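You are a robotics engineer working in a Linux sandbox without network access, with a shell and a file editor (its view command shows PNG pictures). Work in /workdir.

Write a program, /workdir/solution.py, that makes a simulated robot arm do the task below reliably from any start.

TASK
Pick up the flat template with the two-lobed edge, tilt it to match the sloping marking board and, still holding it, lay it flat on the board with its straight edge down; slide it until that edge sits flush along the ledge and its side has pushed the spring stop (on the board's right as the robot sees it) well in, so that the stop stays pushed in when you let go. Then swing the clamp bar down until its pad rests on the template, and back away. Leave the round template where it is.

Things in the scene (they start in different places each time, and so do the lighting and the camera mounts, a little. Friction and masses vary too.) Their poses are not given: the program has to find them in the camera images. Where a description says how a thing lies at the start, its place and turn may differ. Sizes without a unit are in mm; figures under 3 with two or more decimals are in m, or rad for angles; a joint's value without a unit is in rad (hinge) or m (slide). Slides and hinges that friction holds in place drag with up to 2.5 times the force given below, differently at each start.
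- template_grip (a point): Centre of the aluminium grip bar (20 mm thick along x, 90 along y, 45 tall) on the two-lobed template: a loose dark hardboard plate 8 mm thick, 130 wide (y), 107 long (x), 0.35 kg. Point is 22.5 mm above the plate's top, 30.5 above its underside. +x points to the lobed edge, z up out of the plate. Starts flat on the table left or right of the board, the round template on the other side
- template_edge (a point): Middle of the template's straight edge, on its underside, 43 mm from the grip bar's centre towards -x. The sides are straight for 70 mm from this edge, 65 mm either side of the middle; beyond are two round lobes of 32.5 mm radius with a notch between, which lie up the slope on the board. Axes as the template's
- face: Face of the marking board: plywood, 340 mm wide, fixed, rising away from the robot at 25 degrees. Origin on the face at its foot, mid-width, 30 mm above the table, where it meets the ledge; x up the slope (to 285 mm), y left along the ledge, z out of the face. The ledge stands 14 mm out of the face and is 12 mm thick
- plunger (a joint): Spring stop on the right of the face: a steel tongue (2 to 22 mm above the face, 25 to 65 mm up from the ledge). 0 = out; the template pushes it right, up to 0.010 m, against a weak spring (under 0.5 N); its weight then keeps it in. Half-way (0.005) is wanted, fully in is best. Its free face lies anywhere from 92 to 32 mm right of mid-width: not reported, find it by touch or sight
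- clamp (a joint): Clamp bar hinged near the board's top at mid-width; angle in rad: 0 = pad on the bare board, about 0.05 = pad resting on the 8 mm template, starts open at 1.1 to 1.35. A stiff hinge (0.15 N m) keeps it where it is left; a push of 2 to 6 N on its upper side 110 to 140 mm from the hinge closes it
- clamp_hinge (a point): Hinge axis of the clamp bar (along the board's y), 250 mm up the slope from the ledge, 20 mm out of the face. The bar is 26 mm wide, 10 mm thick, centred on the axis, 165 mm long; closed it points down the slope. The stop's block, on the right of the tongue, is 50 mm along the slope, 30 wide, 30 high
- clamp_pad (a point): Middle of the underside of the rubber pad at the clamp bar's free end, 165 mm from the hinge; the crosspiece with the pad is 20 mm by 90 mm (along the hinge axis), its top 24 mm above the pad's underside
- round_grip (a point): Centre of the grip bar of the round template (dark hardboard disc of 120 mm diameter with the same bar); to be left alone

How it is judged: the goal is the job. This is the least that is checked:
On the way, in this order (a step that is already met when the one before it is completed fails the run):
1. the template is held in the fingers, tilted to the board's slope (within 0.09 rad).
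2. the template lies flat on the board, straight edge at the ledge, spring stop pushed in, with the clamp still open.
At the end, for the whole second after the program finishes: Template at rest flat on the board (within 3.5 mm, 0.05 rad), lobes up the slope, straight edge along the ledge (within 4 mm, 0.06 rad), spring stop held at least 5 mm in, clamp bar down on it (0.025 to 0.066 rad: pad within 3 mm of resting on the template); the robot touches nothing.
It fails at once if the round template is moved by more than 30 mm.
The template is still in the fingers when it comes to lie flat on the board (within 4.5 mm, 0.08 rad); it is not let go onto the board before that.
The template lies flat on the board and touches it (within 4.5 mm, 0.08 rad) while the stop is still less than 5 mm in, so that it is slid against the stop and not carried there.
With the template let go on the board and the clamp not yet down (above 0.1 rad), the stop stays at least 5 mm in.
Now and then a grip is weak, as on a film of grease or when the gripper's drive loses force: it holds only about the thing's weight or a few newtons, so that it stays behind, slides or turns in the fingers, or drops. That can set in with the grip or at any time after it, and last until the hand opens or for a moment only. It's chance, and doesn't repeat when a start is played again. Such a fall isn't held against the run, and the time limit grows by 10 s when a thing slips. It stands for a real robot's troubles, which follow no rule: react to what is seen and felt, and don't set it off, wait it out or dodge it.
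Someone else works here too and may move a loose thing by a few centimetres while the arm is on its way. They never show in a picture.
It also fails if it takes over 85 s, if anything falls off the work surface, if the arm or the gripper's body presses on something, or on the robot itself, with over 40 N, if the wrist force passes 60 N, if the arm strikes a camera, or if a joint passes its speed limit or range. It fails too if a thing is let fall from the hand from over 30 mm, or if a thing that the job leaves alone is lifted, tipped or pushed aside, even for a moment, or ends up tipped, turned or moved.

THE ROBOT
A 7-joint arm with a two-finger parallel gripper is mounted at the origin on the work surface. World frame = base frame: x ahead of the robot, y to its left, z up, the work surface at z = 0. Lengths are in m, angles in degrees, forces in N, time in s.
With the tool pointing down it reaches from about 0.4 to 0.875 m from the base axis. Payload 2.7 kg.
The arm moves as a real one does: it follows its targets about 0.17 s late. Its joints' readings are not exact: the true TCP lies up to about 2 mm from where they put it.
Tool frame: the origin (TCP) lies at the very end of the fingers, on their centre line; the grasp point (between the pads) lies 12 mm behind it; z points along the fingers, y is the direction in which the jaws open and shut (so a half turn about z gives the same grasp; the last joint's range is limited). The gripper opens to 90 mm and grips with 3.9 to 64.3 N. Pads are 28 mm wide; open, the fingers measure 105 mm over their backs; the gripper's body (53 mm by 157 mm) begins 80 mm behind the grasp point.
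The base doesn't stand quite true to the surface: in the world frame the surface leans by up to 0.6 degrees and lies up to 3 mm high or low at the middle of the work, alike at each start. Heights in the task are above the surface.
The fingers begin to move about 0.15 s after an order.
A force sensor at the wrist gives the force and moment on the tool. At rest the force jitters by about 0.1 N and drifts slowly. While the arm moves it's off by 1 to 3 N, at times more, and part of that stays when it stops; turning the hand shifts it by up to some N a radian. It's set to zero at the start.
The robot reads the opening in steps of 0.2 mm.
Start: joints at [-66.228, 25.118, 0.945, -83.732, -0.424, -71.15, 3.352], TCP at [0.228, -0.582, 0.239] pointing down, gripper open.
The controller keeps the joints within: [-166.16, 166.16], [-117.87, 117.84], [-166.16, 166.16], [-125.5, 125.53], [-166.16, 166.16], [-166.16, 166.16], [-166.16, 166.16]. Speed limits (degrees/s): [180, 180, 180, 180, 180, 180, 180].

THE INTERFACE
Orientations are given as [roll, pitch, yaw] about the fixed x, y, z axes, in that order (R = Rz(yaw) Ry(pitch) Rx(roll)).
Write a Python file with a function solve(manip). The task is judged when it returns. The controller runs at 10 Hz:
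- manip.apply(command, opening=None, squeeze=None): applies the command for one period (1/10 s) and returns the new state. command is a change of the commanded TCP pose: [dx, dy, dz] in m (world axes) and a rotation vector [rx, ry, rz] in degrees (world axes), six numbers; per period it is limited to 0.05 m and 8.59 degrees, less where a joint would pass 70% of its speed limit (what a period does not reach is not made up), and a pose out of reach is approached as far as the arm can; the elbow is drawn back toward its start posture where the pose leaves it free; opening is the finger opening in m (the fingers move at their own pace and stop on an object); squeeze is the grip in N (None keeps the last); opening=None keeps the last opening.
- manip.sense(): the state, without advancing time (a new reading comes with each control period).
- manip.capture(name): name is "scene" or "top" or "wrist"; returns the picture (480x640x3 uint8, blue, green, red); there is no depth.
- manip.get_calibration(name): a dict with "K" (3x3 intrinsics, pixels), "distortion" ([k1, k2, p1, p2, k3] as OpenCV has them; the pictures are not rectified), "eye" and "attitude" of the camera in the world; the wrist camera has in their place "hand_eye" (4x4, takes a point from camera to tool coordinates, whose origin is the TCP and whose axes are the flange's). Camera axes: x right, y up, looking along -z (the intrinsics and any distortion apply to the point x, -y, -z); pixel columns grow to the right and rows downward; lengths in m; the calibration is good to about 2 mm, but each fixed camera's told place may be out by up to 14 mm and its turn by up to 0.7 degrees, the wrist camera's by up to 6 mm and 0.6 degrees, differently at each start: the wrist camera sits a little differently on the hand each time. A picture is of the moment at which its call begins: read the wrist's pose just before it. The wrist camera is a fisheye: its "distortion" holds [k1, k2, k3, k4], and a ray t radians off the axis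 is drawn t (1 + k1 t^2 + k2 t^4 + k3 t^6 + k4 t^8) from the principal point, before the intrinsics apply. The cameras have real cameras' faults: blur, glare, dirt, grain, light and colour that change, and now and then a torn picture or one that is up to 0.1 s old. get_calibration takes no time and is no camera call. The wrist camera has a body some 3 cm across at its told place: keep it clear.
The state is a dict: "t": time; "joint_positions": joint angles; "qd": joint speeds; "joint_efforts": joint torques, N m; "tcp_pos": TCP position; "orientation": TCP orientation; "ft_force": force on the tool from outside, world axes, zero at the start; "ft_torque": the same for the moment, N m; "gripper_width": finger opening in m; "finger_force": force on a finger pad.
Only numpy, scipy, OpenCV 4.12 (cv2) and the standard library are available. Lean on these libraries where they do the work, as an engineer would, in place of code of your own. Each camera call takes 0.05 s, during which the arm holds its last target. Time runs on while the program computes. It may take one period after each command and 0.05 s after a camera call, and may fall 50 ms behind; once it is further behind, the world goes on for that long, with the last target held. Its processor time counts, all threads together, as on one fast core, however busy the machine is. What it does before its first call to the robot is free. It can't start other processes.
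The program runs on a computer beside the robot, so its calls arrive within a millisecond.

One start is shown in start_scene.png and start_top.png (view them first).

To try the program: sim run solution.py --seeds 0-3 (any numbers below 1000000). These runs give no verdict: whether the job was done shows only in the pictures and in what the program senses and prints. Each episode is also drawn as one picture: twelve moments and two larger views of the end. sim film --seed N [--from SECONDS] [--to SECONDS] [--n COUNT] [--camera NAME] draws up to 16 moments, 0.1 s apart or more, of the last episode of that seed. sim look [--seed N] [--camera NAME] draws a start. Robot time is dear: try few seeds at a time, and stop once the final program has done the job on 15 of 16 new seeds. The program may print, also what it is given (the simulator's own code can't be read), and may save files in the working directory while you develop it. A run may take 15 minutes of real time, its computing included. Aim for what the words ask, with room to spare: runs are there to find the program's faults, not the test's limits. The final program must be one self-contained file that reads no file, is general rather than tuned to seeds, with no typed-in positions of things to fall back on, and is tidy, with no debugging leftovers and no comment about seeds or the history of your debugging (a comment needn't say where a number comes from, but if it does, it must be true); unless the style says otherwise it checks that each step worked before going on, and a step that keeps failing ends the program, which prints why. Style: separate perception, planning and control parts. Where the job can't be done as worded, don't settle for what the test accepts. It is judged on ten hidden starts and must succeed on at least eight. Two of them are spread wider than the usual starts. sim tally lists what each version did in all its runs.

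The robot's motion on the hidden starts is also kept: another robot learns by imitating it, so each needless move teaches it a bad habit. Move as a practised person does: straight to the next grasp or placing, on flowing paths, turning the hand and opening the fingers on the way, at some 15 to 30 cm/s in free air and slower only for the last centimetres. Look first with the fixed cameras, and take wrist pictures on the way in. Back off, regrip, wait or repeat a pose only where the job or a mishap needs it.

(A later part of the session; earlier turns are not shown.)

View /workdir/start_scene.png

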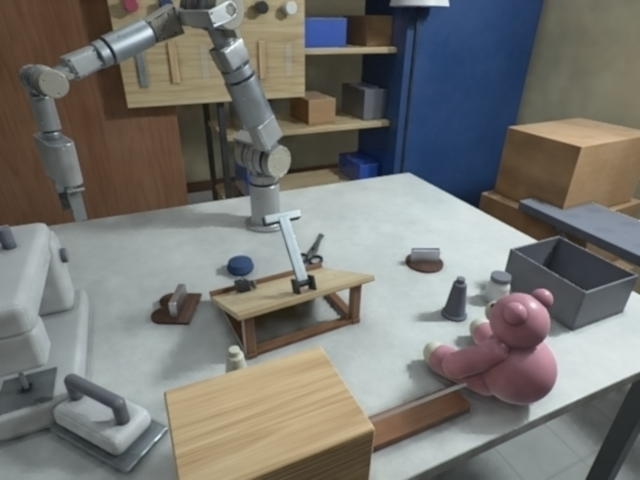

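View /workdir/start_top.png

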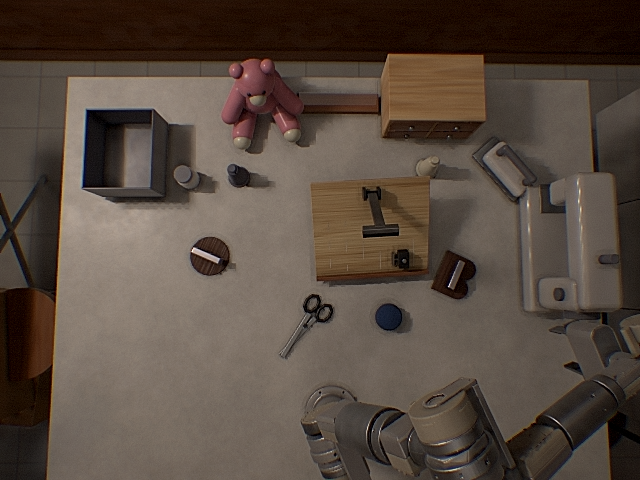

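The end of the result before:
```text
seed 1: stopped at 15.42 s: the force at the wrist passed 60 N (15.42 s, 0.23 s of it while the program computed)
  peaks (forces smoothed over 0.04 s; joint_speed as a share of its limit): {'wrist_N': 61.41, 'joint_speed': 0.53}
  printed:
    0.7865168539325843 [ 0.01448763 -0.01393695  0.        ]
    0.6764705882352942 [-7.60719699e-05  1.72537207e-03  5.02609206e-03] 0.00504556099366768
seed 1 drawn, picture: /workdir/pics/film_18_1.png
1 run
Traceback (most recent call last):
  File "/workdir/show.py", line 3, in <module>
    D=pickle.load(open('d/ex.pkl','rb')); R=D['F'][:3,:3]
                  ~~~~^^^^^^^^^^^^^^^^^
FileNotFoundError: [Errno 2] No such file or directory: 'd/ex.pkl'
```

View /workdir/pics/film_18_1.png

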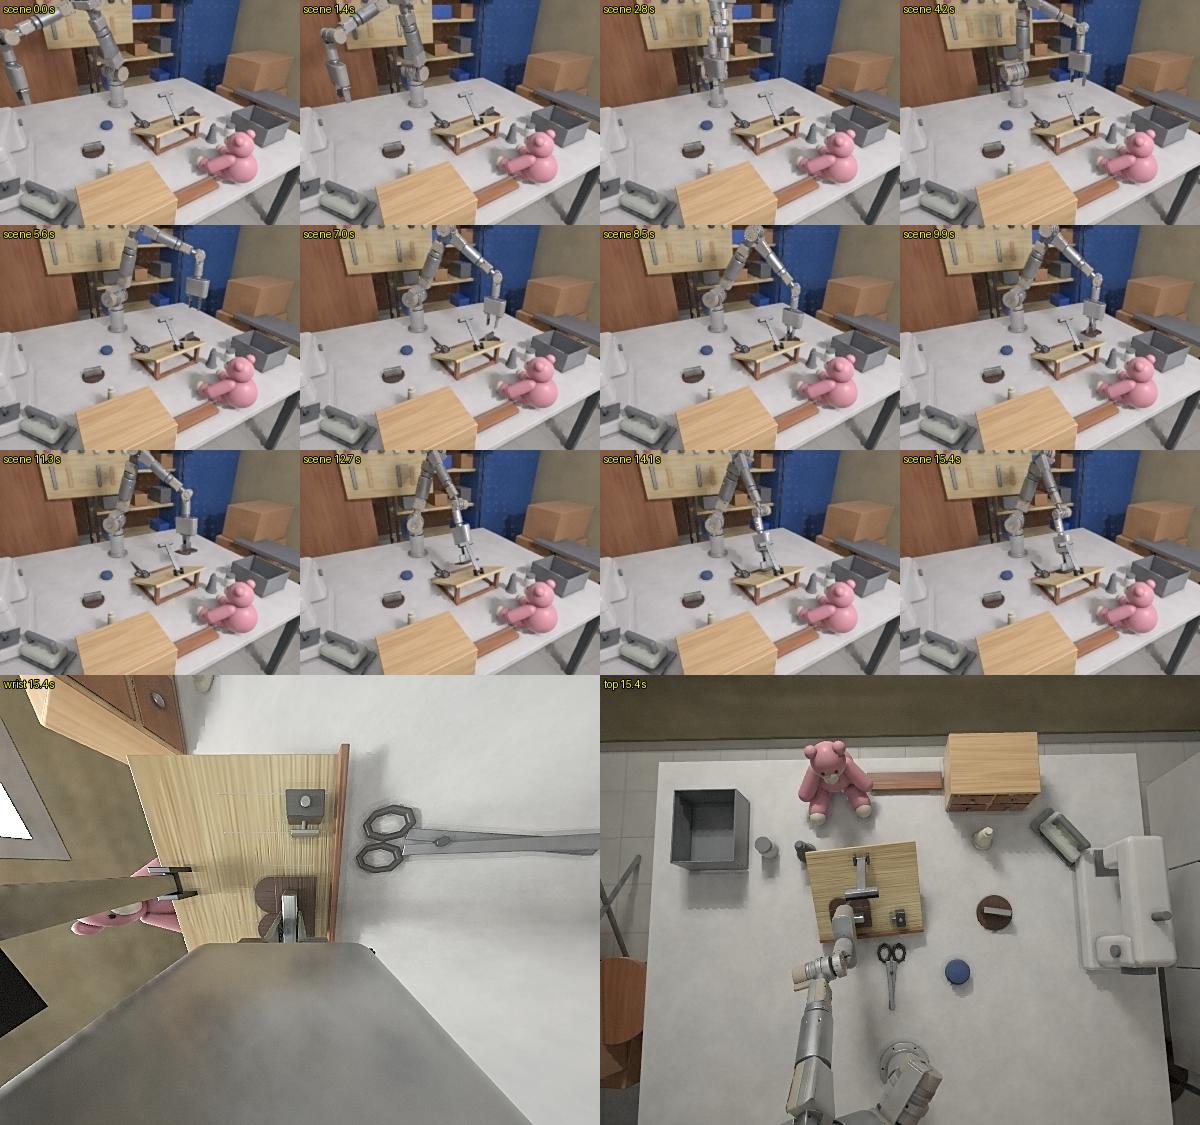

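```bash
cd /workdir; python3 - <<'E'
s=open('ex1_body.py').read()
s=s.replace("def solve(m):\n    LOG=[];PIC=[]","D={}\ndef solve(m):\n    try: run(m)\n    finally: pickle.dump(D,open('/workdir/d/ex.pkl','wb'))\ndef run(m):\n    LOG=[];PIC=[];D.update(LOG=LOG,PIC=PIC)")
s=s.replace("    F=f.pose@FACE_ON_STAND\n","    F=f.pose@FACE_ON_STAND; D.update(cal=cal,F=F,t=t,b=b)\n")
s=s.replace("range(120)","range(200)").replace("(0.001 if tag!='stop' else 0.0015)","(0.0003 if tag!='stop' or i>25 else 0.002)").replace("dr*0.0003; step(c); wait(1)","dr*0.0001; step(c); wait(1)")
s=s.replace("0.018,0.055,0.014","0.014,0.055,0.009").replace("('face',-F[:3,2],4),('ledge',-F[:3,0],6),('stop',-F[:3,1],8)","('face',-F[:3,2],2),('ledge',-F[:3,0],5),('stop',-F[:3,1],6)")
open('ex1_body.py','w').write(s)
E
cat per.py ex1_body.py > ex1.py; sim run ex1.py --seeds 1;python3 show.py | awk '($1!="appr" && $1!="carry") || NR%4==0'
```

```text
seed 1: ran (57.0 s, 0.35 s of it while the program computed)
  peaks (forces smoothed over 0.04 s; joint_speed as a share of its limit): {'wrist_N': 13.07, 'joint_speed': 0.53}
  printed:
    0.7752808988764045 [ 0.01441872 -0.01391947  0.        ]
    0.6764705882352942 [-0.00040158  0.00209006  0.00502622] 0.004485773691030259
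seed 1 drawn, picture: /workdir/pics/film_19_1.png
1 run
appr 0.7 [ -3.8 -13.5   0.9] [-161.9 -658.6  298.2] [-0.3 -0.4 -0.8] [-0.02  0.01  0.01] 0.0897 0.0 [-66.   1. -85.   4.]
appr 1.15 [ -6.3 -28.9   4. ] [-149.6 -613.6  294.6] [-1.3 -0.6 -0.5] [-0.    0.    0.01] 0.0897 0.0 [-63.   0. -91.   6.]
appr 1.6 [ -9.4 -42.9   5.7] [-129.5 -532.9  285.7] [-0.9  1.4 -0.9] [-0.03  0.01  0.01] 0.0897 0.0 [ -57.   -0. -101.   13.]
appr 2.05 [-14.8 -54.5   8.5] [-105.2 -423.3  274.9] [-0.2  0.   0.3] [-0.02  0.01  0.02] 0.0897 0.0 [ -48.    1. -111.   24.]
appr 2.5 [-14.  -61.8   8. ] [ -70.7 -293.3  259.2] [ 0.6  0.6 -0.2] [-0.    0.01 -0.  ] 0.0897 0.0 [ -36.    7. -121.   42.]
appr 2.95 [-12.2 -63.6   7.2] [ -34.1 -153.1  242.4] [-1.5 -0.6  1.1] [-0. -0. -0.] 0.0897 0.0 [ -19.   13. -125.   65.]
appr 3.4 [-16.6 -60.8   8.6] [ -5.5 -15.9 228.9] [ 0.2 -1.   0. ] [-0.02  0.02  0.01] 0.0897 0.0 [  -5.   22. -123.   89.]
appr 3.85 [-13.5 -51.8   7.7] [ 25.8 108.6 215.1] [-0.1  0.5 -1.1] [-0.   -0.   -0.01] 0.0897 0.0 [   6.   29. -117.  109.]
appr 4.3 [ -8.9 -37.6   6.1] [ 51.8 209.6 203.8] [ 0.7 -0.1 -0.6] [-0.   -0.   -0.01] 0.0897 0.0 [  16.   31. -108.  123.]
appr 4.75 [ -5.1 -17.5   4.3] [ 68.  280.4 196.3] [0.4 0.2 0.4] [0.01 0.02 0.01] 0.0897 0.0 [  24.   29. -100.  130.]
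appr 5.2 [ 0.4 -2.2  0.9] [ 76.4 307.4 191.6] [-0.1  0.3  0.3] [ 0.01  0.   -0.  ] 0.0897 0.0 [ 29.  26. -96. 131.]
appr 5.6 [17.2  1.2 29.6] [ 75.1 310.8 181.6] [0.4 1.  0.9] [ 0.01 -0.02 -0.02] 0.0606 0.0 [ 32.  22. -96. 131.]
appr 6.05 [ 8.5  1.7 17.5] [ 38.  311.3 108.5] [ 0.3 -0.9  0.2] [-0.01  0.01  0.  ] 0.06 0.0 [  36.   18. -101.  131.]
down 6.5 [ 1.4 -1.   2.6] [ 30.3 308.3  91.9] [-0.1 -0.2  0.1] [ 0.   -0.01  0.  ] 0.06 0.0 [  38.   15. -102.  130.]
down 6.6 [ 2.3 -0.2  6.7] [ 29.5 308.4  90.8] [-0.2  0.1  0.1] [0.01 0.01 0.01] 0.06 0.0 [  39.   14. -102.  130.]
down 6.7 [ 4.6  1.2 11.8] [ 29.1 308.7  87.7] [-0.8 -0.8  1.2] [-0.    0.03  0.01] 0.06 0.0 [  39.   14. -102.  130.]
down 6.8 [ 7.1  2.8 16.4] [ 28.1 308.7  81.6] [-0.5  0.6 -0.1] [ 0.02  0.   -0.02] 0.06 0.0 [  39.   13. -102.  130.]
down 6.95 [ 5.9  1.8 16.2] [ 22.8 306.   69. ] [-0.8  0.2  0.9] [-0.02  0.01 -0.  ] 0.06 0.0 [  40.   12. -102.  129.]
down 7.05 [ 7.4  2.8 20.7] [ 19.9 305.1  60. ] [ 0.3  0.  -0.2] [ 0.01  0.   -0.02] 0.06 0.0 [  40.   12. -103.  129.]
down 7.15 [ 7.9  3.  22.3] [ 16.  303.4  48.3] [-0.2  1.3  0.5] [ 0.01  0.01 -0.01] 0.06 0.0 [  40.   11. -103.  129.]
down 7.25 [ 7.3  2.7 21.7] [ 11.4 301.3  35.2] [-0.5 -0.3 -0.1] [-0.01  0.02 -0.  ] 0.06 0.0 [  41.   10. -104.  128.]
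down 7.4 [ 4.6  1.2 15.3] [  5.2 298.3  18.1] [-0.5 -0.7  0.1] [-0.01  0.01  0.01] 0.06 0.0 [  41.   10. -104.  128.]
down 7.5 [ 5.   1.7 15. ] [  2.9 297.6   9.6] [ 0.1 -0.2  0.9] [ 0.01  0.01 -0.01] 0.06 0.0 [  41.    9. -105.  128.]
down 7.6 [ 4.2  1.1 11.6] [  0.3 296.3   1. ] [-0.3  0.1 -0.2] [ 0.   -0.01  0.01] 0.06 0.0 [  41.    9. -105.  127.]
down 7.7 [2.2 0.2 6.6] [ -2.2 295.2  -5.7] [-0.2 -0.4  0.1] [-0.01 -0.01  0.  ] 0.06 0.0 [  41.    8. -105.  127.]
down 7.85 [ 0.6 -0.5  1.7] [ -3.9 294.4 -10.6] [-0.3  0.3  0.1] [-0.01 -0.01  0.01] 0.06 0.0 [  42.    8. -105.  127.]
down 7.95 [ 0.1 -0.7  1.1] [ -4.4 294.3 -11.2] [ 0.2 -0.1  0.2] [ 0.01 -0.   -0.  ] 0.06 0.0 [  42.    7. -105.  126.]
down 8.05 [-0.4 -1.1  0.9] [ -4.9 293.9 -11.4] [-0.1  0.1  0.2] [-0.01 -0.01 -0.  ] 0.06 0.0 [  42.    7. -105.  126.]
close 8.2 [-1.3 -1.8  0.8] [ -5.7 293.2 -11.5] [0.2 0.3 0.1] [ 0.   -0.01  0.01] 0.06 0.0 [  42.    7. -105.  126.]
close 8.3 [-1.9 -2.1  0.7] [ -6.3 292.8 -11.6] [-0.1  0.2  0.5] [0.   0.   0.01] 0.0574 0.0 [  43.    7. -105.  126.]
close 8.4 [-1.7 -2.   0.6] [ -6.1 293.  -11.7] [ 0.2 -0.1  0.3] [-0.  0.  0.] 0.0469 0.0 [  43.    6. -105.  126.]
close 8.5 [-0.7 -1.3  0.7] [ -5.1 293.7 -11.6] [0.  0.  0.1] [0. 0. 0.] 0.0352 0.0 [  43.    6. -105.  125.]
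close 8.6 [-0.4 -0.9  0.8] [ -4.9 294.1 -11.5] [-1.4 -0.2  0.9] [-0.05  0.17  0.01] 0.0232 0.2 [  43.    6. -105.  125.]
close 8.7 [-0.1 -0.7  0.7] [ -4.6 294.2 -11.6] [-1.2 -0.2 -0.4] [-0.01 -0.01  0.  ] 0.0199 45.0 [  43.    5. -104.  125.]
close 8.8 [ 0.  -0.6  0.6] [ -4.4 294.3 -11.7] [-1.4 -0.2 -1.3] [-0.04 -0.   -0.01] 0.0199 45.0 [  44.    5. -104.  125.]
close 8.9 [ 0.1 -0.6  0.6] [ -4.3 294.4 -11.7] [-1.4 -0.2 -1.7] [-0.05 -0.02  0.  ] 0.0199 45.0 [  44.    5. -104.  125.]
close 9.0 [ 0.2 -0.6  0.6] [ -4.3 294.4 -11.7] [-1.5 -0.2 -2.3] [-0.05 -0.    0.01] 0.0199 45.0 [  44.    5. -104.  125.]
close 9.1 [ 0.2 -0.5  0.6] [ -4.2 294.5 -11.7] [-1.7 -0.1 -2.9] [-0.01 -0.    0.  ] 0.0199 45.0 [  44.    4. -104.  124.]
close 9.2 [ 0.3 -0.4  0.6] [ -4.2 294.6 -11.7] [-1.7 -0.1 -2.9] [ 0.    0.01 -0.01] 0.0199 45.0 [  44.    4. -104.  124.]
close 9.3 [ 0.4 -0.3  0.6] [ -4.  294.7 -11.7] [-1.6  0.1 -3. ] [-0.    0.01 -0.01] 0.0199 45.0 [  44.    4. -104.  124.]
lift 9.45 [-1.6 -0.2 -4. ] [ -3.8 294.8 -11.6] [-1.8 -0.1 -2.9] [-0.01  0.02  0.01] 0.0199 45.0 [  45.    4. -104.  124.]
lift 9.55 [ -7.8  -0.3 -16.9] [ -3.7 294.7 -10.8] [-1.3  0.7 -3.9] [ 0.05 -0.04 -0.03] 0.0199 45.0 [  45.    4. -104.  124.]
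lift 9.65 [-16.   -1.8 -30.2] [ -2.4 293.2  -3.9] [-2.4 -0.8 -4.7] [-0.02  0.05  0.02] 0.0199 45.0 [  45.    3. -104.  124.]
lift 9.75 [-19.3  -1.6 -38.4] [  5.5 293.4  11.9] [-1.7  0.1 -3.1] [0.01 0.01 0.  ] 0.0199 45.0 [  45.    3. -103.  123.]
lift 9.9 [-15.2  -0.2 -33.8] [ 20.7 294.8  40.4] [-1.5  0.1 -3.2] [ 0.04 -0.05 -0.04] 0.0199 45.0 [  45.    3. -102.  123.]
lift 10.0 [-17.1  -0.7 -36.1] [ 28.2 294.3  58.3] [-1.3  0.3 -4. ] [-0.01  0.02  0.  ] 0.0199 45.0 [  45.    3. -101.  123.]
lift 10.1 [-13.8  -0.5 -29.8] [ 37.8 294.5  78.2] [-0.3 -0.2 -3.3] [-0.01  0.02 -0.01] 0.0199 45.0 [  45.    3. -100.  123.]
lift 10.2 [ -7.4   0.  -17.5] [ 46.5 295.   95.2] [-0.6  0.3 -1.4] [ 0.  0. -0.] 0.0199 45.0 [ 45.   3. -99. 123.]
lift 10.35 [-1.2  0.  -3.9] [ 52.7 295.  108.9] [-0.9 -0.4 -2.3] [-0.   -0.    0.02] 0.0199 45.0 [ 45.   3. -98. 123.]
lift 10.45 [-0.5 -0.4 -1.3] [ 53.3 294.6 111.5] [-1.2  0.  -2.5] [ 0.    0.02 -0.  ] 0.0199 45.0 [ 45.   3. -98. 122.]
lift 10.55 [-0.5 -0.7 -0.5] [ 53.4 294.3 112.3] [-1.5  0.  -3.2] [0.   0.02 0.  ] 0.0199 45.0 [ 45.   3. -98. 122.]
lift 10.65 [-0.3 -0.7 -0.1] [ 53.6 294.3 112.7] [-1.4  0.1 -3.3] [ 0.01  0.02 -0.01] 0.0199 45.0 [ 46.   2. -98. 122.]
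carry 10.9 [ 1.2 14.2  3.9] [ 55.6 293.3 114.3] [-1.2  0.6 -2.3] [ 0.03  0.06 -0.02] 0.0199 45.0 [ 46.   2. -98. 122.]
carry 11.35 [ 1.1 48.7  8.7] [ 58.7 225.1 103.7] [-1.2  2.6 -2.8] [ 0.15  0.23 -0.04] 0.0199 45.0 [  47.   -3. -108.  124.]
carry 11.8 [ 0.6 35.7  6.8] [ 61.4 109.4  86.5] [-3.2  1.  -4.2] [ 0.04  0.66 -0.04] 0.0199 45.0 [  51.  -17. -124.  129.]
carry 12.25 [2.2 3.4 3.7] [63.5 61.2 81. ] [-3.1 -0.  -2.1] [-0.01  0.7  -0.02] 0.0199 45.0 [  69.  -42. -125.  113.]
carry 12.7 [1.  2.4 8.5] [61.5 59.6 77.1] [-3.3  0.8 -0.9] [ 0.11  0.76 -0.03] 0.0199 45.0 [  69.  -42. -125.  112.]
carry 13.1 [ 1.9 -0.2 14.5] [59.1 55.  47.7] [-3.5  0.4 -2.1] [-0.03  0.73 -0.03] 0.0199 45.0 [  64.  -39. -125.  103.]
carry 13.5 [0.  0.6 1.2] [57.  55.6 32.2] [-3.  -0.2 -1.9] [-0.02  0.72 -0.03] 0.0199 45.0 [  61.  -36. -125.  100.]
face 13.75 [-0.1  1.1  1.2] [56.9 56.1 31.9] [-2.9 -0.3 -2.1] [-0.    0.72 -0.03] 0.0199 45.0 [  61.  -36. -125.   99.]
face 13.85 [-0.   1.1  1.4] [57.  56.1 31.8] [-3.  -0.1 -2.4] [-0.01  0.72 -0.02] 0.0199 45.0 [  61.  -36. -125.   99.]
face 13.95 [-0.1  1.1  1.3] [56.9 56.1 31.4] [-3.2 -0.1 -2.2] [-0.    0.72 -0.03] 0.0199 45.0 [  61.  -36. -125.   99.]
face 14.05 [-0.2  1.1  1.2] [56.8 56.1 31. ] [-3.  -0.3 -2.1] [-0.01  0.72 -0.02] 0.0199 45.0 [  61.  -36. -125.   99.]
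face 14.15 [-0.3  1.   1.1] [56.7 56.  30.6] [-2.9 -0.2 -2.2] [-0.01  0.73 -0.04] 0.0199 45.0 [  60.  -36. -125.   99.]
face 14.25 [-0.2  1.   1.1] [56.8 56.  30.3] [-2.9 -0.2 -1.9] [-0.01  0.73 -0.02] 0.0199 45.0 [  60.  -36. -125.   99.]
face 14.35 [-0.2  1.1  1.1] [56.8 56.1 30. ] [-3.1 -0.2 -2.1] [-0.01  0.73 -0.03] 0.0199 45.0 [  60.  -36. -125.   99.]
face 14.45 [-0.2  1.1  1.1] [56.8 56.1 29.7] [-3.5 -0.  -2.1] [-0.    0.72 -0.05] 0.0199 45.0 [  60.  -36. -125.   99.]
face 14.55 [-0.2  1.1  1.1] [56.8 56.1 29.4] [-3.3 -0.1 -2.2] [ 0.    0.72 -0.05] 0.0199 45.0 [  60.  -35. -125.   99.]
face 14.65 [-0.2  1.1  1.1] [56.8 56.1 29.1] [-3.2 -0.2 -2.1] [-0.01  0.73 -0.03] 0.0199 45.0 [  60.  -35. -125.   99.]
face 14.75 [-0.2  1.1  1.2] [56.8 56.1 28.9] [-3.1 -0.2 -2.3] [-0.01  0.71 -0.02] 0.0199 45.0 [  60.  -35. -125.   99.]
face 14.85 [-0.2  1.1  1.2] [56.8 56.1 28.6] [-3.1 -0.1 -2. ] [-0.03  0.73 -0.03] 0.0199 45.0 [  60.  -35. -125.   99.]
face 14.95 [-0.2  1.1  1.1] [56.8 56.1 28.2] [-3.3 -0.1 -2.2] [-0.01  0.72 -0.02] 0.0199 45.0 [  60.  -35. -125.   99.]
face 15.05 [-0.2  1.1  1.1] [56.8 56.1 27.9] [-3.3 -0.1 -2.1] [-0.02  0.73 -0.04] 0.0199 45.0 [  60.  -35. -125.   99.]
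face 15.15 [-0.2  1.1  1.1] [56.8 56.1 27.6] [-3.3 -0.4 -2.1] [-0.01  0.72 -0.04] 0.0199 45.0 [  60.  -35. -125.   99.]
face 15.25 [-0.2  1.1  1.1] [56.8 56.1 27.3] [-3.3 -0.2 -2.3] [-0.    0.73 -0.03] 0.0199 45.0 [  60.  -35. -125.   99.]
face 15.35 [-0.2  1.1  1.2] [56.8 56.1 27.1] [-3.1 -0.4 -2.2] [-0.02  0.72 -0.02] 0.0199 45.0 [  60.  -35. -125.   99.]
face 15.45 [-0.2  1.1  1.1] [56.8 56.1 26.7] [-3.2 -0.4 -2.1] [-0.01  0.74 -0.03] 0.0199 45.0 [  60.  -35. -125.   99.]
face 15.55 [-0.2  1.1  1.2] [56.8 56.1 26.5] [-3.3 -0.3 -2.2] [-0.02  0.73 -0.03] 0.0199 45.0 [  60.  -35. -125.   99.]
face 15.65 [-0.2  1.1  1.1] [56.8 56.1 26.1] [-3.4 -0.4 -2.3] [-0.01  0.72 -0.04] 0.0199 45.0 [  59.  -35. -125.   99.]
face 15.75 [-0.2  1.1  1.1] [56.8 56.1 25.8] [-3.5 -0.2 -2.3] [-0.01  0.74 -0.03] 0.0199 45.0 [  59.  -35. -125.   99.]
face 15.85 [-0.2  1.1  1.2] [56.8 56.1 25.6] [-3.4 -0.3 -2.1] [-0.    0.73 -0.04] 0.0199 45.0 [  59.  -35. -125.   99.]
face 15.95 [-0.2  1.1  1.1] [56.8 56.1 25.2] [-3.5 -0.4 -2.2] [ 0.01  0.74 -0.04] 0.0199 45.0 [  59.  -35. -125.   99.]
face 16.05 [-0.2  1.1  1.1] [56.8 56.1 24.9] [-3.6 -0.3 -2.1] [-0.01  0.73 -0.04] 0.0199 45.0 [  59.  -35. -125.   99.]
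face 16.15 [-0.2  1.1  1.2] [56.8 56.1 24.7] [-3.4 -0.4 -2.1] [-0.01  0.73 -0.05] 0.0199 45.0 [  59.  -35. -125.   99.]
face 16.25 [-0.2  1.1  1.2] [56.8 56.1 24.4] [-3.5 -0.3 -2.1] [-0.01  0.73 -0.04] 0.0199 45.0 [  59.  -34. -125.   99.]
face 16.35 [-0.2  1.1  1.1] [56.8 56.1 24. ] [-3.5 -0.4 -2. ] [-0.02  0.72 -0.02] 0.0199 45.0 [  59.  -34. -125.   99.]
face 16.45 [-0.2  1.1  1.2] [56.8 56.1 23.8] [-3.4 -0.4 -2.1] [-0.02  0.72 -0.02] 0.0199 45.0 [  59.  -34. -125.   99.]
face 16.55 [-0.2  1.1  1.1] [56.8 56.1 23.4] [-3.6 -0.3 -2. ] [-0.02  0.73 -0.04] 0.0199 45.0 [  59.  -34. -125.   99.]
face 16.65 [-0.2  1.1  1.2] [56.8 56.1 23.2] [-3.4 -0.3 -2. ] [-0.01  0.73 -0.04] 0.0199 45.0 [  59.  -34. -125.   99.]
face 16.75 [-0.2  1.1  1.2] [56.8 56.1 22.9] [-3.5 -0.2 -1.7] [-0.02  0.73 -0.04] 0.0199 45.0 [  59.  -34. -125.   99.]
face 16.85 [-0.2  1.1  1.2] [56.8 56.1 22.6] [-3.4 -0.3 -2. ] [-0.01  0.72 -0.04] 0.0199 45.0 [  59.  -34. -125.   99.]
face 16.95 [-0.2  1.1  1.1] [56.8 56.1 22.2] [-3.6 -0.4 -1.3] [-0.01  0.73 -0.04] 0.0199 45.0 [  59.  -34. -125.   98.]
face 17.05 [-0.3  1.1  1.3] [56.7 56.1 22.1] [-5.3 -0.3  5.4] [-0.02  0.76 -0.03] 0.0199 45.0 [  59.  -34. -125.   98.]
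face 17.15 [-0.4  1.1  1.2] [56.6 56.1 22. ] [-6.6 -0.3 10.1] [-0.04  0.82 -0.02] 0.0199 45.1 [  58.  -34. -125.   98.]
face 17.25 [-0.4  1.1  1.1] [56.6 56.1 21.9] [-7.2 -0.3 12.3] [-0.07  0.83  0.01] 0.0199 45.1 [  58.  -34. -125.   98.]
face 17.35 [-0.4  1.1  1.1] [56.6 56.1 21.9] [-7.4 -0.4 12.9] [-0.07  0.84 -0.01] 0.0199 45.1 [  58.  -34. -125.   98.]
face 17.45 [-0.4  1.1  1.1] [56.6 56.1 21.9] [-7.4 -0.3 13.2] [-0.06  0.84 -0.  ] 0.0199 45.1 [  58.  -34. -125.   98.]
face 17.55 [-0.4  1.1  1.1] [56.6 56.1 21.9] [-7.4 -0.4 13.2] [-0.08  0.85  0.01] 0.0199 45.1 [  58.  -34. -125.   98.]
face 17.7 [-0.4  1.1  1. ] [56.6 56.1 21.9] [-7.3 -0.4 13.1] [-0.08  0.84 -0.01] 0.0199 45.1 [  58.  -34. -125.   98.]
face 17.8 [-0.4  1.1  1. ] [56.6 56.1 21.9] [-7.5 -0.4 13.1] [-0.08  0.85 -0.  ] 0.0199 45.1 [  58.  -34. -125.   98.]
face 17.9 [-0.4  1.1  0.9] [56.6 56.1 21.9] [-7.4 -0.4 13.1] [-0.07  0.84 -0.  ] 0.0199 45.1 [  58.  -34. -125.   98.]
face 18.0 [-0.4  1.1  0.9] [56.6 56.1 21.9] [-7.3 -0.3 13.2] [-0.08  0.83 -0.01] 0.0199 45.1 [  58.  -34. -125.   98.]
face 18.1 [-0.4  1.1  0.8] [56.6 56.1 21.9] [-7.3 -0.4 13.1] [-0.07  0.84 -0.01] 0.0199 45.1 [  58.  -34. -125.   98.]
face 18.2 [-0.4  1.1  0.8] [56.6 56.1 21.9] [-7.3 -0.4 13.1] [-0.07  0.83 -0.  ] 0.0199 45.1 [  58.  -34. -125.   98.]
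face 18.3 [-0.4  1.1  0.7] [56.6 56.1 21.9] [-7.3 -0.4 13.1] [-0.07  0.84 -0.01] 0.0199 45.1 [  58.  -34. -125.   98.]
face 18.4 [-0.4  1.1  0.7] [56.6 56.1 21.9] [-7.3 -0.4 13.1] [-0.07  0.85  0.  ] 0.0199 45.1 [  58.  -34. -125.   98.]
face 18.5 [-0.4  1.1  0.6] [56.6 56.1 21.9] [-7.4 -0.4 13.2] [-0.08  0.85  0.01] 0.0199 45.1 [  58.  -34. -125.   98.]
face 18.6 [-0.4  1.1  0.6] [56.6 56.1 21.9] [-7.4 -0.4 13.2] [-0.07  0.84  0.01] 0.0199 45.1 [  58.  -34. -125.   98.]
face 18.7 [-0.4  1.1  0.5] [56.6 56.1 21.9] [-7.3 -0.4 13.1] [-0.08  0.85 -0.  ] 0.0199 45.1 [  58.  -34. -125.   98.]
face 18.8 [-0.4  1.1  0.5] [56.6 56.1 21.9] [-7.4 -0.5 13.1] [-0.08  0.83  0.01] 0.0199 45.1 [  58.  -34. -125.   98.]
face 18.9 [-0.4  1.1  0.4] [56.6 56.1 21.9] [-7.3 -0.4 13.2] [-0.09  0.84  0.01] 0.0199 45.1 [  58.  -34. -125.   98.]
face 19.0 [-0.4  1.1  0.4] [56.6 56.1 21.9] [-7.4 -0.4 13.1] [-0.08  0.84 -0.01] 0.0199 45.1 [  58.  -34. -125.   98.]
face 19.1 [-0.4  1.1  0.3] [56.6 56.1 21.9] [-7.3 -0.3 13.2] [-0.08  0.84 -0.  ] 0.0199 45.1 [  58.  -34. -125.   98.]
face 19.2 [-0.4  1.1  0.3] [56.6 56.1 21.9] [-7.3 -0.4 13.2] [-0.08  0.86  0.01] 0.0199 45.1 [  58.  -34. -125.   98.]
face 19.3 [-0.4  1.1  0.2] [56.6 56.1 21.9] [-7.4 -0.4 13.2] [-0.09  0.83  0.  ] 0.0199 45.1 [  58.  -34. -125.   98.]
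face 19.4 [-0.4  1.1  0.2] [56.6 56.1 21.9] [-7.3 -0.4 13.1] [-0.08  0.86  0.01] 0.0199 45.1 [  58.  -34. -125.   98.]
face 19.5 [-0.4  1.1  0.1] [56.6 56.1 21.9] [-7.4 -0.4 13.3] [-0.07  0.85  0.  ] 0.0199 45.1 [  58.  -34. -125.   98.]
face 19.6 [-0.4  1.1  0.1] [56.6 56.1 21.9] [-7.3 -0.4 13.2] [-0.08  0.82 -0.01] 0.0199 45.1 [  58.  -34. -125.   98.]
face 19.7 [-0.4  1.1  0. ] [56.6 56.1 21.9] [-7.3 -0.5 13.2] [-0.09  0.84  0.01] 0.0199 45.1 [  58.  -34. -125.   98.]
face 19.8 [-0.4  1.1  0. ] [56.6 56.1 21.9] [-7.3 -0.5 13.2] [-0.08  0.84 -0.  ] 0.0199 45.1 [  58.  -34. -125.   98.]
face 19.9 [-0.4  1.1 -0.1] [56.6 56.1 21.9] [-7.4 -0.4 13.1] [-0.07  0.83 -0.01] 0.0199 45.1 [  58.  -34. -125.   98.]
face 20.0 [-0.4  1.1 -0.1] [56.6 56.1 21.9] [-7.4 -0.4 13.2] [-0.08  0.83 -0.01] 0.0199 45.1 [  58.  -34. -125.   98.]
< truncated lines 130-363 >
...2.3] [ 0.04  0.72 -0.03] 0.0199 45.0 [  59.  -48. -125.   49.]
stop 43.55 [-0.6  1.5  0.6] [36.3 -6.6 24.1] [-3.4  0.1 -2.1] [ 0.02  0.73 -0.04] 0.0199 45.0 [  59.  -49. -125.   49.]
stop 43.65 [-0.6  1.5  0.6] [36.3 -6.9 24.1] [-3.1 -0.2 -2.2] [ 0.03  0.73 -0.03] 0.0199 45.0 [  59.  -49. -125.   49.]
stop 43.75 [-0.6  1.5  0.6] [36.3 -7.2 24.1] [-3.3 -0.2 -2.3] [ 0.03  0.73 -0.04] 0.0199 45.0 [  59.  -49. -125.   49.]
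stop 43.85 [-0.6  1.5  0.6] [36.3 -7.5 24.1] [-2.9 -0.1 -2.3] [ 0.02  0.74 -0.03] 0.0199 45.0 [  59.  -49. -125.   49.]
stop 43.95 [-0.6  1.5  0.6] [36.3 -7.8 24.1] [-3.  -0.3 -2.2] [ 0.04  0.74 -0.03] 0.0199 45.0 [  59.  -49. -125.   49.]
stop 44.05 [-0.6  1.5  0.7] [36.3 -8.1 24.2] [-3.2 -0.1 -1.9] [ 0.04  0.72 -0.03] 0.0199 45.0 [  59.  -49. -125.   49.]
stop 44.15 [-0.6  1.5  0.6] [36.3 -8.4 24.1] [-3.1 -0.1 -2.1] [ 0.03  0.73 -0.02] 0.0199 45.0 [  59.  -49. -125.   49.]
stop 44.25 [-0.6  1.5  0.6] [36.3 -8.7 24.1] [-3.3 -0.1 -2.2] [ 0.05  0.73 -0.04] 0.0199 45.0 [  59.  -49. -125.   48.]
stop 44.35 [-0.6  1.5  0.7] [36.3 -9.  24.2] [-3.3 -0.1 -2.2] [ 0.05  0.73 -0.02] 0.0199 45.0 [  59.  -49. -125.   48.]
stop 44.45 [-0.6  1.5  0.6] [36.3 -9.3 24.1] [-3.2 -0.  -2. ] [ 0.04  0.74 -0.03] 0.0199 45.0 [  59.  -49. -125.   48.]
stop 44.55 [-0.6  1.5  0.6] [36.3 -9.6 24.1] [-3.1 -0.1 -2.2] [ 0.05  0.74 -0.03] 0.0199 45.0 [  59.  -49. -125.   48.]
stop 44.65 [-0.6  1.5  0.7] [36.3 -9.9 24.2] [-3.2 -0.  -2.3] [ 0.06  0.73 -0.03] 0.0199 45.0 [  59.  -49. -125.   48.]
stop 44.75 [-0.6  1.5  0.6] [ 36.3 -10.2  24.1] [-3.3 -0.1 -2.5] [ 0.07  0.73 -0.05] 0.0199 45.0 [  59.  -49. -125.   48.]
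stop 44.85 [-0.6  1.5  0.6] [ 36.3 -10.5  24.1] [-3.2 -0.3 -2.5] [ 0.07  0.74 -0.03] 0.0199 45.0 [  59.  -49. -125.   48.]
stop 44.95 [-0.6  1.5  0.6] [ 36.3 -10.8  24.1] [-3.3 -0.2 -2.3] [ 0.06  0.73 -0.03] 0.0199 45.0 [  59.  -49. -125.   48.]
stop 45.05 [-0.6  1.5  0.6] [ 36.3 -11.1  24.1] [-3.2 -0.3 -2.3] [ 0.06  0.74 -0.04] 0.0199 45.0 [  59.  -49. -125.   47.]
stop 45.15 [-0.6  1.5  0.7] [ 36.3 -11.4  24.2] [-3.3 -0.1 -2.1] [ 0.06  0.73 -0.02] 0.0199 45.0 [  59.  -49. -125.   47.]
stop 45.25 [-0.6  1.5  0.7] [ 36.3 -11.7  24.2] [-3.3 -0.1 -2. ] [ 0.06  0.73 -0.03] 0.0199 45.0 [  59.  -49. -125.   47.]
stop 45.35 [-0.6  1.5  0.6] [ 36.3 -12.   24.1] [-3.1 -0.1 -2.1] [ 0.07  0.74 -0.03] 0.0199 45.0 [  59.  -49. -125.   47.]
stop 45.45 [-0.6  1.5  0.7] [ 36.3 -12.3  24.2] [-3.1 -0.1 -2.1] [ 0.07  0.73 -0.04] 0.0199 45.0 [  59.  -49. -125.   47.]
stop 45.55 [-0.6  1.5  0.7] [ 36.3 -12.6  24.2] [-3.2 -0.1 -2.2] [ 0.09  0.75 -0.04] 0.0199 45.0 [  59.  -49. -125.   47.]
stop 45.65 [-0.5  1.5  0.7] [ 36.4 -12.9  24.2] [-3.2 -0.  -2.2] [ 0.07  0.73 -0.02] 0.0199 45.0 [  58.  -49. -125.   47.]
stop 45.75 [-0.5  1.5  0.7] [ 36.4 -13.2  24.2] [-3.2 -0.3 -2.1] [ 0.07  0.74 -0.01] 0.0199 45.0 [  58.  -49. -125.   47.]
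stop 45.85 [-0.5  1.5  0.7] [ 36.4 -13.5  24.2] [-3.3 -0.1 -2.2] [ 0.07  0.74 -0.03] 0.0199 45.0 [  58.  -49. -125.   47.]
stop 45.95 [-0.5  1.5  0.7] [ 36.4 -13.8  24.2] [-3.2 -0.1 -2. ] [ 0.09  0.74 -0.03] 0.0199 45.0 [  58.  -49. -125.   46.]
stop 46.05 [-0.5  1.5  0.7] [ 36.4 -14.1  24.2] [-3.4  0.1 -2. ] [ 0.06  0.74 -0.03] 0.0199 45.0 [  58.  -49. -125.   46.]
stop 46.15 [-0.5  1.7  0.6] [ 36.4 -14.2  24.1] [-3.2  0.6 -2. ] [ 0.18  0.71 -0.01] 0.0199 45.0 [  58.  -49. -125.   46.]
stop 46.25 [-0.5  1.9  0.6] [ 36.4 -14.3  24.1] [-3.8  0.7 -2. ] [ 0.25  0.8  -0.02] 0.0199 45.0 [  58.  -49. -125.   46.]
stop 46.35 [-0.   2.1  0.6] [ 36.9 -14.4  24.1] [-3.4  1.1 -2. ] [ 0.33  0.76 -0.02] 0.0199 45.0 [  58.  -49. -125.   46.]
stop 46.45 [-0.   2.2  0.6] [ 36.9 -14.6  24.1] [-3.6  1.7 -1.5] [ 0.45  0.75 -0.  ] 0.0199 45.0 [  58.  -49. -125.   46.]
stop 46.55 [-0.   2.3  0.6] [ 36.9 -14.8  24.1] [-3.3  2.2 -1.4] [0.58 0.74 0.01] 0.0199 45.0 [  58.  -49. -125.   46.]
stop 46.65 [-0.1  2.4  0.6] [ 36.8 -15.   24.1] [-3.3  2.7 -1.6] [0.73 0.71 0.03] 0.0199 45.0 [  58.  -49. -125.   46.]
stop 46.75 [-0.1  2.6  0.6] [ 36.8 -15.1  24.1] [-3.1  3.3 -1.4] [0.91 0.68 0.06] 0.0199 45.0 [  58.  -49. -125.   45.]
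stop 46.85 [-0.1  2.7  0.6] [ 36.8 -15.3  24.1] [-3.   4.3 -1.6] [1.09 0.66 0.06] 0.0199 45.0 [  58.  -49. -125.   45.]
stop 46.95 [-0.1  2.7  0.6] [ 36.8 -15.6  24.1] [-3.   5.2 -1.5] [1.24 0.65 0.09] 0.0199 45.0 [  58.  -49. -125.   45.]
stop 47.05 [-0.1  2.6  0.6] [ 36.8 -15.7  24.1] [-2.7  5.4 -1.6] [1.35 0.62 0.1 ] 0.0199 45.0 [  58.  -49. -125.   45.]
stop 47.15 [-0.2  2.6  0.6] [ 36.7 -15.7  24.1] [-2.7  5.5 -1.6] [1.36 0.61 0.1 ] 0.0199 45.0 [  58.  -49. -125.   45.]
stop 47.25 [-0.2  2.6  0.6] [ 36.7 -15.7  24.1] [-2.7  5.7 -1.6] [1.37 0.61 0.1 ] 0.0199 45.0 [  58.  -49. -125.   45.]
stop 47.35 [-0.2  2.6  0.6] [ 36.7 -15.7  24.1] [-2.7  5.6 -1.5] [1.37 0.61 0.12] 0.0199 45.0 [  58.  -49. -125.   45.]
stop 47.45 [-0.2  2.6  0.6] [ 36.7 -15.7  24.1] [-2.8  5.6 -1.5] [1.38 0.6  0.1 ] 0.0199 45.0 [  58.  -49. -125.   45.]
stop 47.6 [-0.2  2.5  0.6] [ 36.7 -15.7  24.1] [-2.7  5.6 -1.5] [1.36 0.61 0.1 ] 0.0199 45.0 [  58.  -49. -125.   45.]
stop 47.7 [-0.2  2.5  0.6] [ 36.7 -15.7  24.1] [-2.7  5.7 -1.7] [1.38 0.61 0.09] 0.0199 45.0 [  58.  -49. -125.   45.]
stop 47.8 [-0.2  2.4  0.6] [ 36.7 -15.7  24.1] [-2.6  5.7 -1.7] [1.4  0.58 0.1 ] 0.0199 45.0 [  58.  -49. -125.   45.]
stop 47.9 [-0.2  2.3  0.6] [ 36.7 -15.8  24.1] [-2.6  5.7 -1.7] [1.41 0.6  0.1 ] 0.0199 45.0 [  58.  -49. -125.   45.]
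stop 48.0 [-0.2  2.2  0.6] [ 36.7 -15.8  24.1] [-2.5  5.7 -1.6] [1.42 0.58 0.11] 0.0199 45.0 [  58.  -49. -125.   45.]
stop 48.1 [-0.2  2.2  0.6] [ 36.7 -15.8  24.1] [-2.6  5.9 -1.7] [1.43 0.59 0.11] 0.0199 45.0 [  58.  -49. -125.   45.]
stop 48.2 [-0.2  2.1  0.6] [ 36.7 -15.8  24.1] [-2.4  5.8 -1.9] [1.45 0.58 0.12] 0.0199 45.0 [  58.  -49. -125.   45.]
stop 48.3 [-0.2  2.1  0.6] [ 36.7 -15.8  24.1] [-2.5  5.9 -1.9] [1.47 0.58 0.12] 0.0199 45.0 [  58.  -49. -125.   45.]
stop 48.4 [-0.2  2.   0.6] [ 36.7 -15.8  24.1] [-2.3  6.  -2. ] [1.48 0.58 0.12] 0.0199 45.0 [  58.  -49. -125.   45.]
stop 48.5 [-0.2  2.   0.6] [ 36.7 -15.8  24.1] [-2.3  6.  -2. ] [1.49 0.57 0.12] 0.0199 45.0 [  58.  -49. -125.   45.]
stop 48.6 [-0.2  1.9  0.6] [ 36.7 -15.8  24.1] [-2.4  5.9 -2. ] [1.5  0.56 0.13] 0.0199 45.0 [  58.  -49. -125.   45.]
stop 48.7 [-0.2  1.8  0.6] [ 36.7 -15.9  24.1] [-2.4  6.1 -2.2] [1.51 0.57 0.12] 0.0199 45.0 [  58.  -49. -125.   45.]
stop 48.8 [-0.2  1.7  0.6] [ 36.7 -15.9  24.1] [-2.3  6.1 -2.1] [1.53 0.55 0.13] 0.0199 45.0 [  58.  -49. -125.   45.]
stop 48.9 [-0.2  1.7  0.6] [ 36.7 -15.9  24.1] [-2.3  6.2 -2.1] [1.55 0.55 0.12] 0.0199 45.0 [  58.  -49. -125.   45.]
stop 49.0 [-0.2  1.6  0.7] [ 36.7 -15.9  24.2] [-2.2  6.1 -2.2] [1.55 0.56 0.13] 0.0199 45.0 [  58.  -49. -125.   45.]
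stop 49.1 [-0.2  1.6  0.7] [ 36.7 -15.9  24.2] [-2.2  6.2 -2.2] [1.57 0.55 0.13] 0.0199 45.0 [  58.  -49. -125.   45.]
stop 49.2 [-0.2  1.5  0.7] [ 36.7 -15.9  24.2] [-2.3  6.2 -2.3] [1.58 0.54 0.14] 0.0199 45.0 [  58.  -49. -125.   45.]
stop 49.3 [-0.2  1.5  0.7] [ 36.7 -15.9  24.2] [-2.2  6.2 -2.3] [1.59 0.54 0.13] 0.0199 45.0 [  58.  -49. -125.   45.]
stop 49.4 [-0.1  1.4  0.6] [ 36.8 -15.9  24.1] [-2.7  6.3 -1.9] [1.56 0.68 0.09] 0.0199 45.0 [  58.  -49. -125.   45.]
stop 49.5 [-0.1  1.4  0.5] [ 36.8 -15.9  24. ] [-2.9  6.4 -1.4] [1.58 0.7  0.09] 0.0199 45.0 [  58.  -49. -125.   45.]
stop 49.6 [-0.1  1.2  0.4] [ 36.8 -16.   23.9] [-3.   6.5 -1.5] [1.58 0.69 0.08] 0.0199 45.0 [  58.  -49. -125.   45.]
stop 49.7 [-0.1  1.2  0.4] [ 36.8 -16.   23.9] [-3.   6.3 -1.5] [1.59 0.69 0.09] 0.0199 45.0 [  58.  -49. -125.   45.]
stop 49.8 [-0.1  1.1  0.4] [ 36.8 -16.   23.9] [-2.9  6.4 -1.4] [1.6  0.69 0.1 ] 0.0199 45.0 [  58.  -49. -125.   45.]
stop 49.9 [-0.1  1.1  0.4] [ 36.8 -16.   23.9] [-2.9  6.3 -1.3] [1.59 0.67 0.1 ] 0.0199 45.0 [  58.  -49. -125.   45.]
stop 50.0 [-0.1  1.   0.4] [ 36.8 -16.   23.9] [-2.8  6.4 -1.2] [1.6  0.69 0.1 ] 0.0199 45.0 [  58.  -49. -125.   45.]
stop 50.1 [-0.1  1.   0.4] [ 36.8 -16.   23.9] [-2.8  6.4 -1.3] [1.62 0.68 0.09] 0.0199 45.0 [  58.  -49. -125.   45.]
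stop 50.2 [-0.1  0.9  0.3] [ 36.8 -16.   23.8] [-3.   6.4 -1.3] [1.61 0.69 0.1 ] 0.0199 45.0 [  58.  -49. -125.   45.]
stop 50.3 [-0.1  0.9  0.3] [ 36.8 -16.   23.8] [-2.8  6.4 -1.3] [1.62 0.63 0.1 ] 0.0199 45.0 [  58.  -49. -125.   45.]
stop 50.4 [-0.1  0.8  0.3] [ 36.8 -16.   23.8] [-2.6  6.4 -1.2] [1.63 0.64 0.12] 0.0199 45.0 [  58.  -49. -125.   45.]
stop 50.5 [-0.1  0.8  0.3] [ 36.8 -16.   23.8] [-2.5  6.4 -1.3] [1.64 0.62 0.12] 0.0199 45.0 [  58.  -49. -125.   45.]
stop 50.6 [-0.1  0.7  0.3] [ 36.8 -16.   23.8] [-2.4  6.5 -1.4] [1.64 0.58 0.14] 0.0199 45.0 [  58.  -49. -125.   45.]
stop 50.7 [-0.1  0.7  0.3] [ 36.8 -16.   23.8] [-2.3  6.5 -1.3] [1.67 0.58 0.12] 0.0199 45.0 [  58.  -49. -125.   45.]
stop 50.8 [-0.1  0.6  0.3] [ 36.8 -16.   23.8] [-2.1  6.5 -1.3] [1.66 0.53 0.13] 0.0199 45.0 [  58.  -49. -125.   45.]
stop 50.9 [-0.1  0.6  0.3] [ 36.8 -16.   23.8] [-2.   6.6 -1.3] [1.67 0.52 0.15] 0.0199 45.0 [  58.  -49. -125.   45.]
stop 51.0 [-0.1  0.5  0.2] [ 36.8 -16.   23.7] [-2.   6.6 -1.3] [1.67 0.53 0.16] 0.0199 45.0 [  58.  -49. -125.   45.]
stop 51.1 [-0.1  0.5  0.2] [ 36.8 -16.   23.7] [-1.9  6.8 -1.4] [1.69 0.5  0.16] 0.0199 45.0 [  58.  -49. -125.   45.]
stop 51.2 [-0.1  0.4  0.2] [ 36.8 -16.   23.7] [-1.9  6.8 -1.4] [1.71 0.49 0.16] 0.0199 45.0 [  58.  -49. -125.   45.]
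stop 51.3 [-0.1  0.4  0.2] [ 36.8 -16.   23.7] [-2.   6.8 -1.5] [1.71 0.51 0.17] 0.0199 45.0 [  58.  -49. -125.   45.]
stop 51.4 [-0.2  0.2  0.2] [ 36.7 -16.1  23.7] [-1.8  6.8 -1.5] [1.73 0.48 0.16] 0.0199 45.0 [  58.  -49. -125.   45.]
stop 51.5 [-0.2  0.2  0.2] [ 36.7 -16.1  23.7] [-1.8  6.9 -1.5] [1.74 0.51 0.17] 0.0199 45.0 [  58.  -49. -125.   45.]
stop 51.6 [-0.1  0.2  0.2] [ 36.8 -16.   23.7] [-2.8  6.8 -1.6] [1.71 0.67 0.11] 0.0199 45.0 [  58.  -49. -125.   45.]
stop 51.7 [-0.1  0.2  0.1] [ 36.8 -16.   23.6] [-3.1  6.8 -1.4] [1.71 0.74 0.11] 0.0199 45.0 [  58.  -49. -125.   45.]
stop 51.8 [-0.1  0.1  0.1] [ 36.8 -16.   23.6] [-2.9  6.9 -1.3] [1.71 0.7  0.11] 0.0199 45.0 [  58.  -49. -125.   45.]
stop 51.9 [-0.1  0.   0.2] [ 36.8 -16.1  23.7] [-2.5  6.9 -2.5] [1.8  0.62 0.14] 0.0199 45.0 [  58.  -49. -125.   45.]
stop 52.0 [-0.1 -0.   0.3] [ 36.8 -16.   23.8] [-2.7  6.7 -3. ] [1.78 0.64 0.12] 0.0199 45.0 [  58.  -49. -125.   45.]
stop 52.1 [-0.1  0.   0.3] [ 36.8 -16.   23.8] [-2.5  6.5 -3.1] [1.76 0.64 0.11] 0.0199 45.0 [  58.  -49. -125.   45.]
stop 52.2 [-0.1 -0.1  0.3] [ 36.8 -16.   23.8] [-2.5  6.5 -3.2] [1.76 0.61 0.13] 0.0199 45.0 [  58.  -49. -125.   45.]
stop 52.3 [-0.1 -0.1  0.3] [ 36.8 -16.   23.8] [-2.5  6.4 -3.3] [1.72 0.6  0.13] 0.0199 45.0 [  58.  -49. -125.   45.]
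stop 52.4 [-0.1 -0.2  0.3] [ 36.8 -16.   23.8] [-2.5  6.5 -2.3] [1.69 0.6  0.13] 0.0199 45.0 [  58.  -49. -125.   45.]
stop 52.5 [-0.1 -0.1  0.3] [ 36.8 -15.9  23.8] [-2.6  6.4 -2.6] [1.68 0.64 0.11] 0.0199 45.0 [  58.  -49. -125.   45.]
stop 52.6 [-0.1 -0.2  0.3] [ 36.8 -15.9  23.8] [-2.6  6.3 -2.4] [1.65 0.64 0.11] 0.0199 45.0 [  58.  -49. -125.   45.]
stop 52.7 [-0.1 -0.2  0.3] [ 36.8 -15.9  23.8] [-2.8  6.3 -2.3] [1.61 0.67 0.12] 0.0199 45.0 [  58.  -49. -125.   45.]
stop 52.8 [-0.1 -0.3  0.4] [ 36.8 -15.9  23.9] [-2.7  6.3 -2.5] [1.64 0.64 0.11] 0.0199 45.0 [  58.  -49. -125.   45.]
stop 52.9 [-0.1 -0.2  0.4] [ 36.8 -15.8  23.9] [-2.9  6.3 -2.5] [1.6  0.68 0.1 ] 0.0199 45.0 [  58.  -49. -125.   45.]
stop 53.0 [-0.1 -0.3  0.4] [ 36.8 -15.8  23.9] [-2.8  6.1 -2.4] [1.58 0.68 0.11] 0.0199 45.0 [  58.  -49. -125.   45.]
stop 53.1 [-0.1 -0.3  0.4] [ 36.8 -15.8  23.9] [-2.9  6.  -2.5] [1.56 0.67 0.1 ] 0.0199 45.0 [  58.  -49. -125.   45.]
stop 53.2 [-0.1 -0.4  0.4] [ 36.8 -15.8  23.9] [-3.   6.1 -2.4] [1.55 0.69 0.1 ] 0.0199 45.0 [  58.  -49. -125.   45.]
stop 53.3 [-0.1 -0.3  0.5] [ 36.8 -15.7  24. ] [-2.8  5.9 -2.4] [1.52 0.69 0.1 ] 0.0199 45.0 [  58.  -49. -125.   45.]
stop 53.4 [-0.1 -0.4  0.5] [ 36.8 -15.7  24. ] [-3.   5.9 -2.4] [1.51 0.7  0.1 ] 0.0199 45.0 [  58.  -49. -125.   45.]
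stop 53.5 [-0.1 -0.4  0.5] [ 36.8 -15.7  24. ] [-2.9  5.8 -2.5] [1.5  0.68 0.08] 0.0199 45.0 [  58.  -49. -125.   45.]
open 53.6 [-0.1 -0.4  0.5] [ 36.8 -15.7  24. ] [-3.   5.8 -2.4] [1.48 0.71 0.09] 0.0199 45.0 [  58.  -50. -125.   45.]
open 53.7 [ 0.2 -1.1  0.7] [ 37.1 -16.4  24.2] [-2.2  0.4  1.2] [ 0.05  0.47 -0.02] 0.0224 0.0 [  58.  -50. -125.   46.]
open 53.8 [ 0.6 -2.6  0.9] [ 37.5 -17.9  24.4] [-1.6 -0.9  1.3] [-0.05  0.36 -0.02] 0.0329 0.0 [  58.  -50. -125.   46.]
open 53.9 [ 0.5 -1.9  1. ] [ 37.4 -17.2  24.5] [-1.9 -0.7  1.4] [-0.03  0.37 -0.02] 0.0446 0.0 [  58.  -50. -125.   46.]
open 54.0 [ 0.3 -1.   1. ] [ 37.2 -16.3  24.5] [-1.5 -0.4  1.2] [-0.01  0.37 -0.04] 0.0493 0.0 [  58.  -50. -125.   46.]
open 54.1 [ 0.3 -0.3  1. ] [ 37.2 -15.6  24.5] [-1.9 -0.8  1.1] [-0.02  0.38 -0.03] 0.0499 0.0 [  58.  -50. -125.   46.]
open 54.2 [ 0.5 -0.2  1. ] [ 37.4 -15.5  24.5] [-1.9 -0.3  1.1] [-0.03  0.38 -0.03] 0.0499 0.0 [  59.  -50. -125.   46.]
open 54.3 [0.5 0.  1. ] [ 37.4 -15.3  24.5] [-1.8 -0.4  1.3] [-0.01  0.39 -0.02] 0.0499 0.0 [  59.  -50. -125.   46.]
open 54.45 [ 0.7  0.2 -4.5] [ 37.6 -15.1  24.7] [-1.7 -0.5  0.8] [-0.02  0.36 -0.05] 0.0499 0.0 [  59.  -50. -125.   46.]
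open 54.55 [  1.4  -0.7 -17.8] [ 38.3 -16.   27.6] [-1.6 -0.8  0.4] [-0.03  0.34 -0.04] 0.0499 0.0 [  60.  -51. -125.   47.]
open 54.65 [  0.4  -0.6 -32.7] [ 37.3 -15.9  37.1] [-2.4 -1.3  0.4] [-0.01  0.38 -0.03] 0.0499 0.0 [  63.  -54. -125.   49.]
open 54.75 [ -0.6  -0.8 -43.9] [ 36.3 -16.1  54.6] [-1.6 -0.6 -0. ] [-0.01  0.36 -0.03] 0.0499 0.0 [  68.  -59. -125.   52.]
open 54.9 [  0.1  -1.1 -39.3] [ 37.  -16.4  87.9] [-1.7 -1.8  1.1] [-0.05  0.36 -0.03] 0.0499 0.0 [  77.  -68. -125.   58.]
open 55.0 [ -0.1   0.5 -41.7] [ 36.8 -14.8 109.8] [-1.6 -0.1  1.2] [ 0.01  0.37 -0.03] 0.0499 0.0 [  83.  -74. -125.   61.]
open 55.1 [  0.7   0.7 -33.6] [ 37.6 -14.6 134.2] [-2.9 -0.3  2.7] [-0.02  0.38 -0.02] 0.0499 0.0 [  90.  -81. -125.   64.]
open 55.2 [  1.3   0.4 -19. ] [ 38.2 -14.9 154.5] [-1.9 -0.4  2.1] [-0.03  0.38 -0.04] 0.0499 0.0 [  95.  -86. -124.   66.]
open 55.35 [ 1.8  0.2 -3.1] [ 38.7 -15.1 170.4] [-1.  -0.5  1.9] [-0.02  0.35 -0.02] 0.0499 0.0 [  99.  -91. -124.   67.]
open 55.45 [ 0.9  0.6 -0.5] [ 37.8 -14.7 173. ] [-1.7 -0.3  1.2] [-0.02  0.37 -0.02] 0.0499 0.0 [  99.  -91. -124.   67.]
open 55.55 [0.2 0.8 0.2] [ 37.1 -14.5 173.7] [-1.4 -0.2  1.1] [-0.01  0.38 -0.03] 0.0499 0.0 [  99.  -91. -124.   67.]
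[(0, 'appr', 0.8), (1, 'appr', 1.2), (2, 'appr', 1.6), (3, 'appr', 2.1), (4, 'appr', 2.5), (5, 'appr', 3.0), (6, 'appr', 3.5), (7, 'appr', 3.9), (8, 'appr', 4.3), (9, 'appr', 4.8), (10, 'appr', 5.8), (11, 'appr', 6.4), (12, 'down', 6.8), (13, 'down', 7.3), (14, 'down', 7.8), (15, 'down', 8.1), (16, 'close', 9.3), (17, 'lift', 9.8), (18, 'lift', 10.2), (19, 'lift', 10.7), (20, 'carry', 11.2), (21, 'carry', 11.6), (22, 'carry', 12.1), (23, 'carry', 12.5), (24, 'carry', 13.7), (25, 'face', 17.6), (26, 'ledge', 31.2), (27, 'stop', 47.5), (28, 'open', 54.4), (29, 'open', 54.8), (30, 'open', 55.2), (31, 'open', 55.6)]
```

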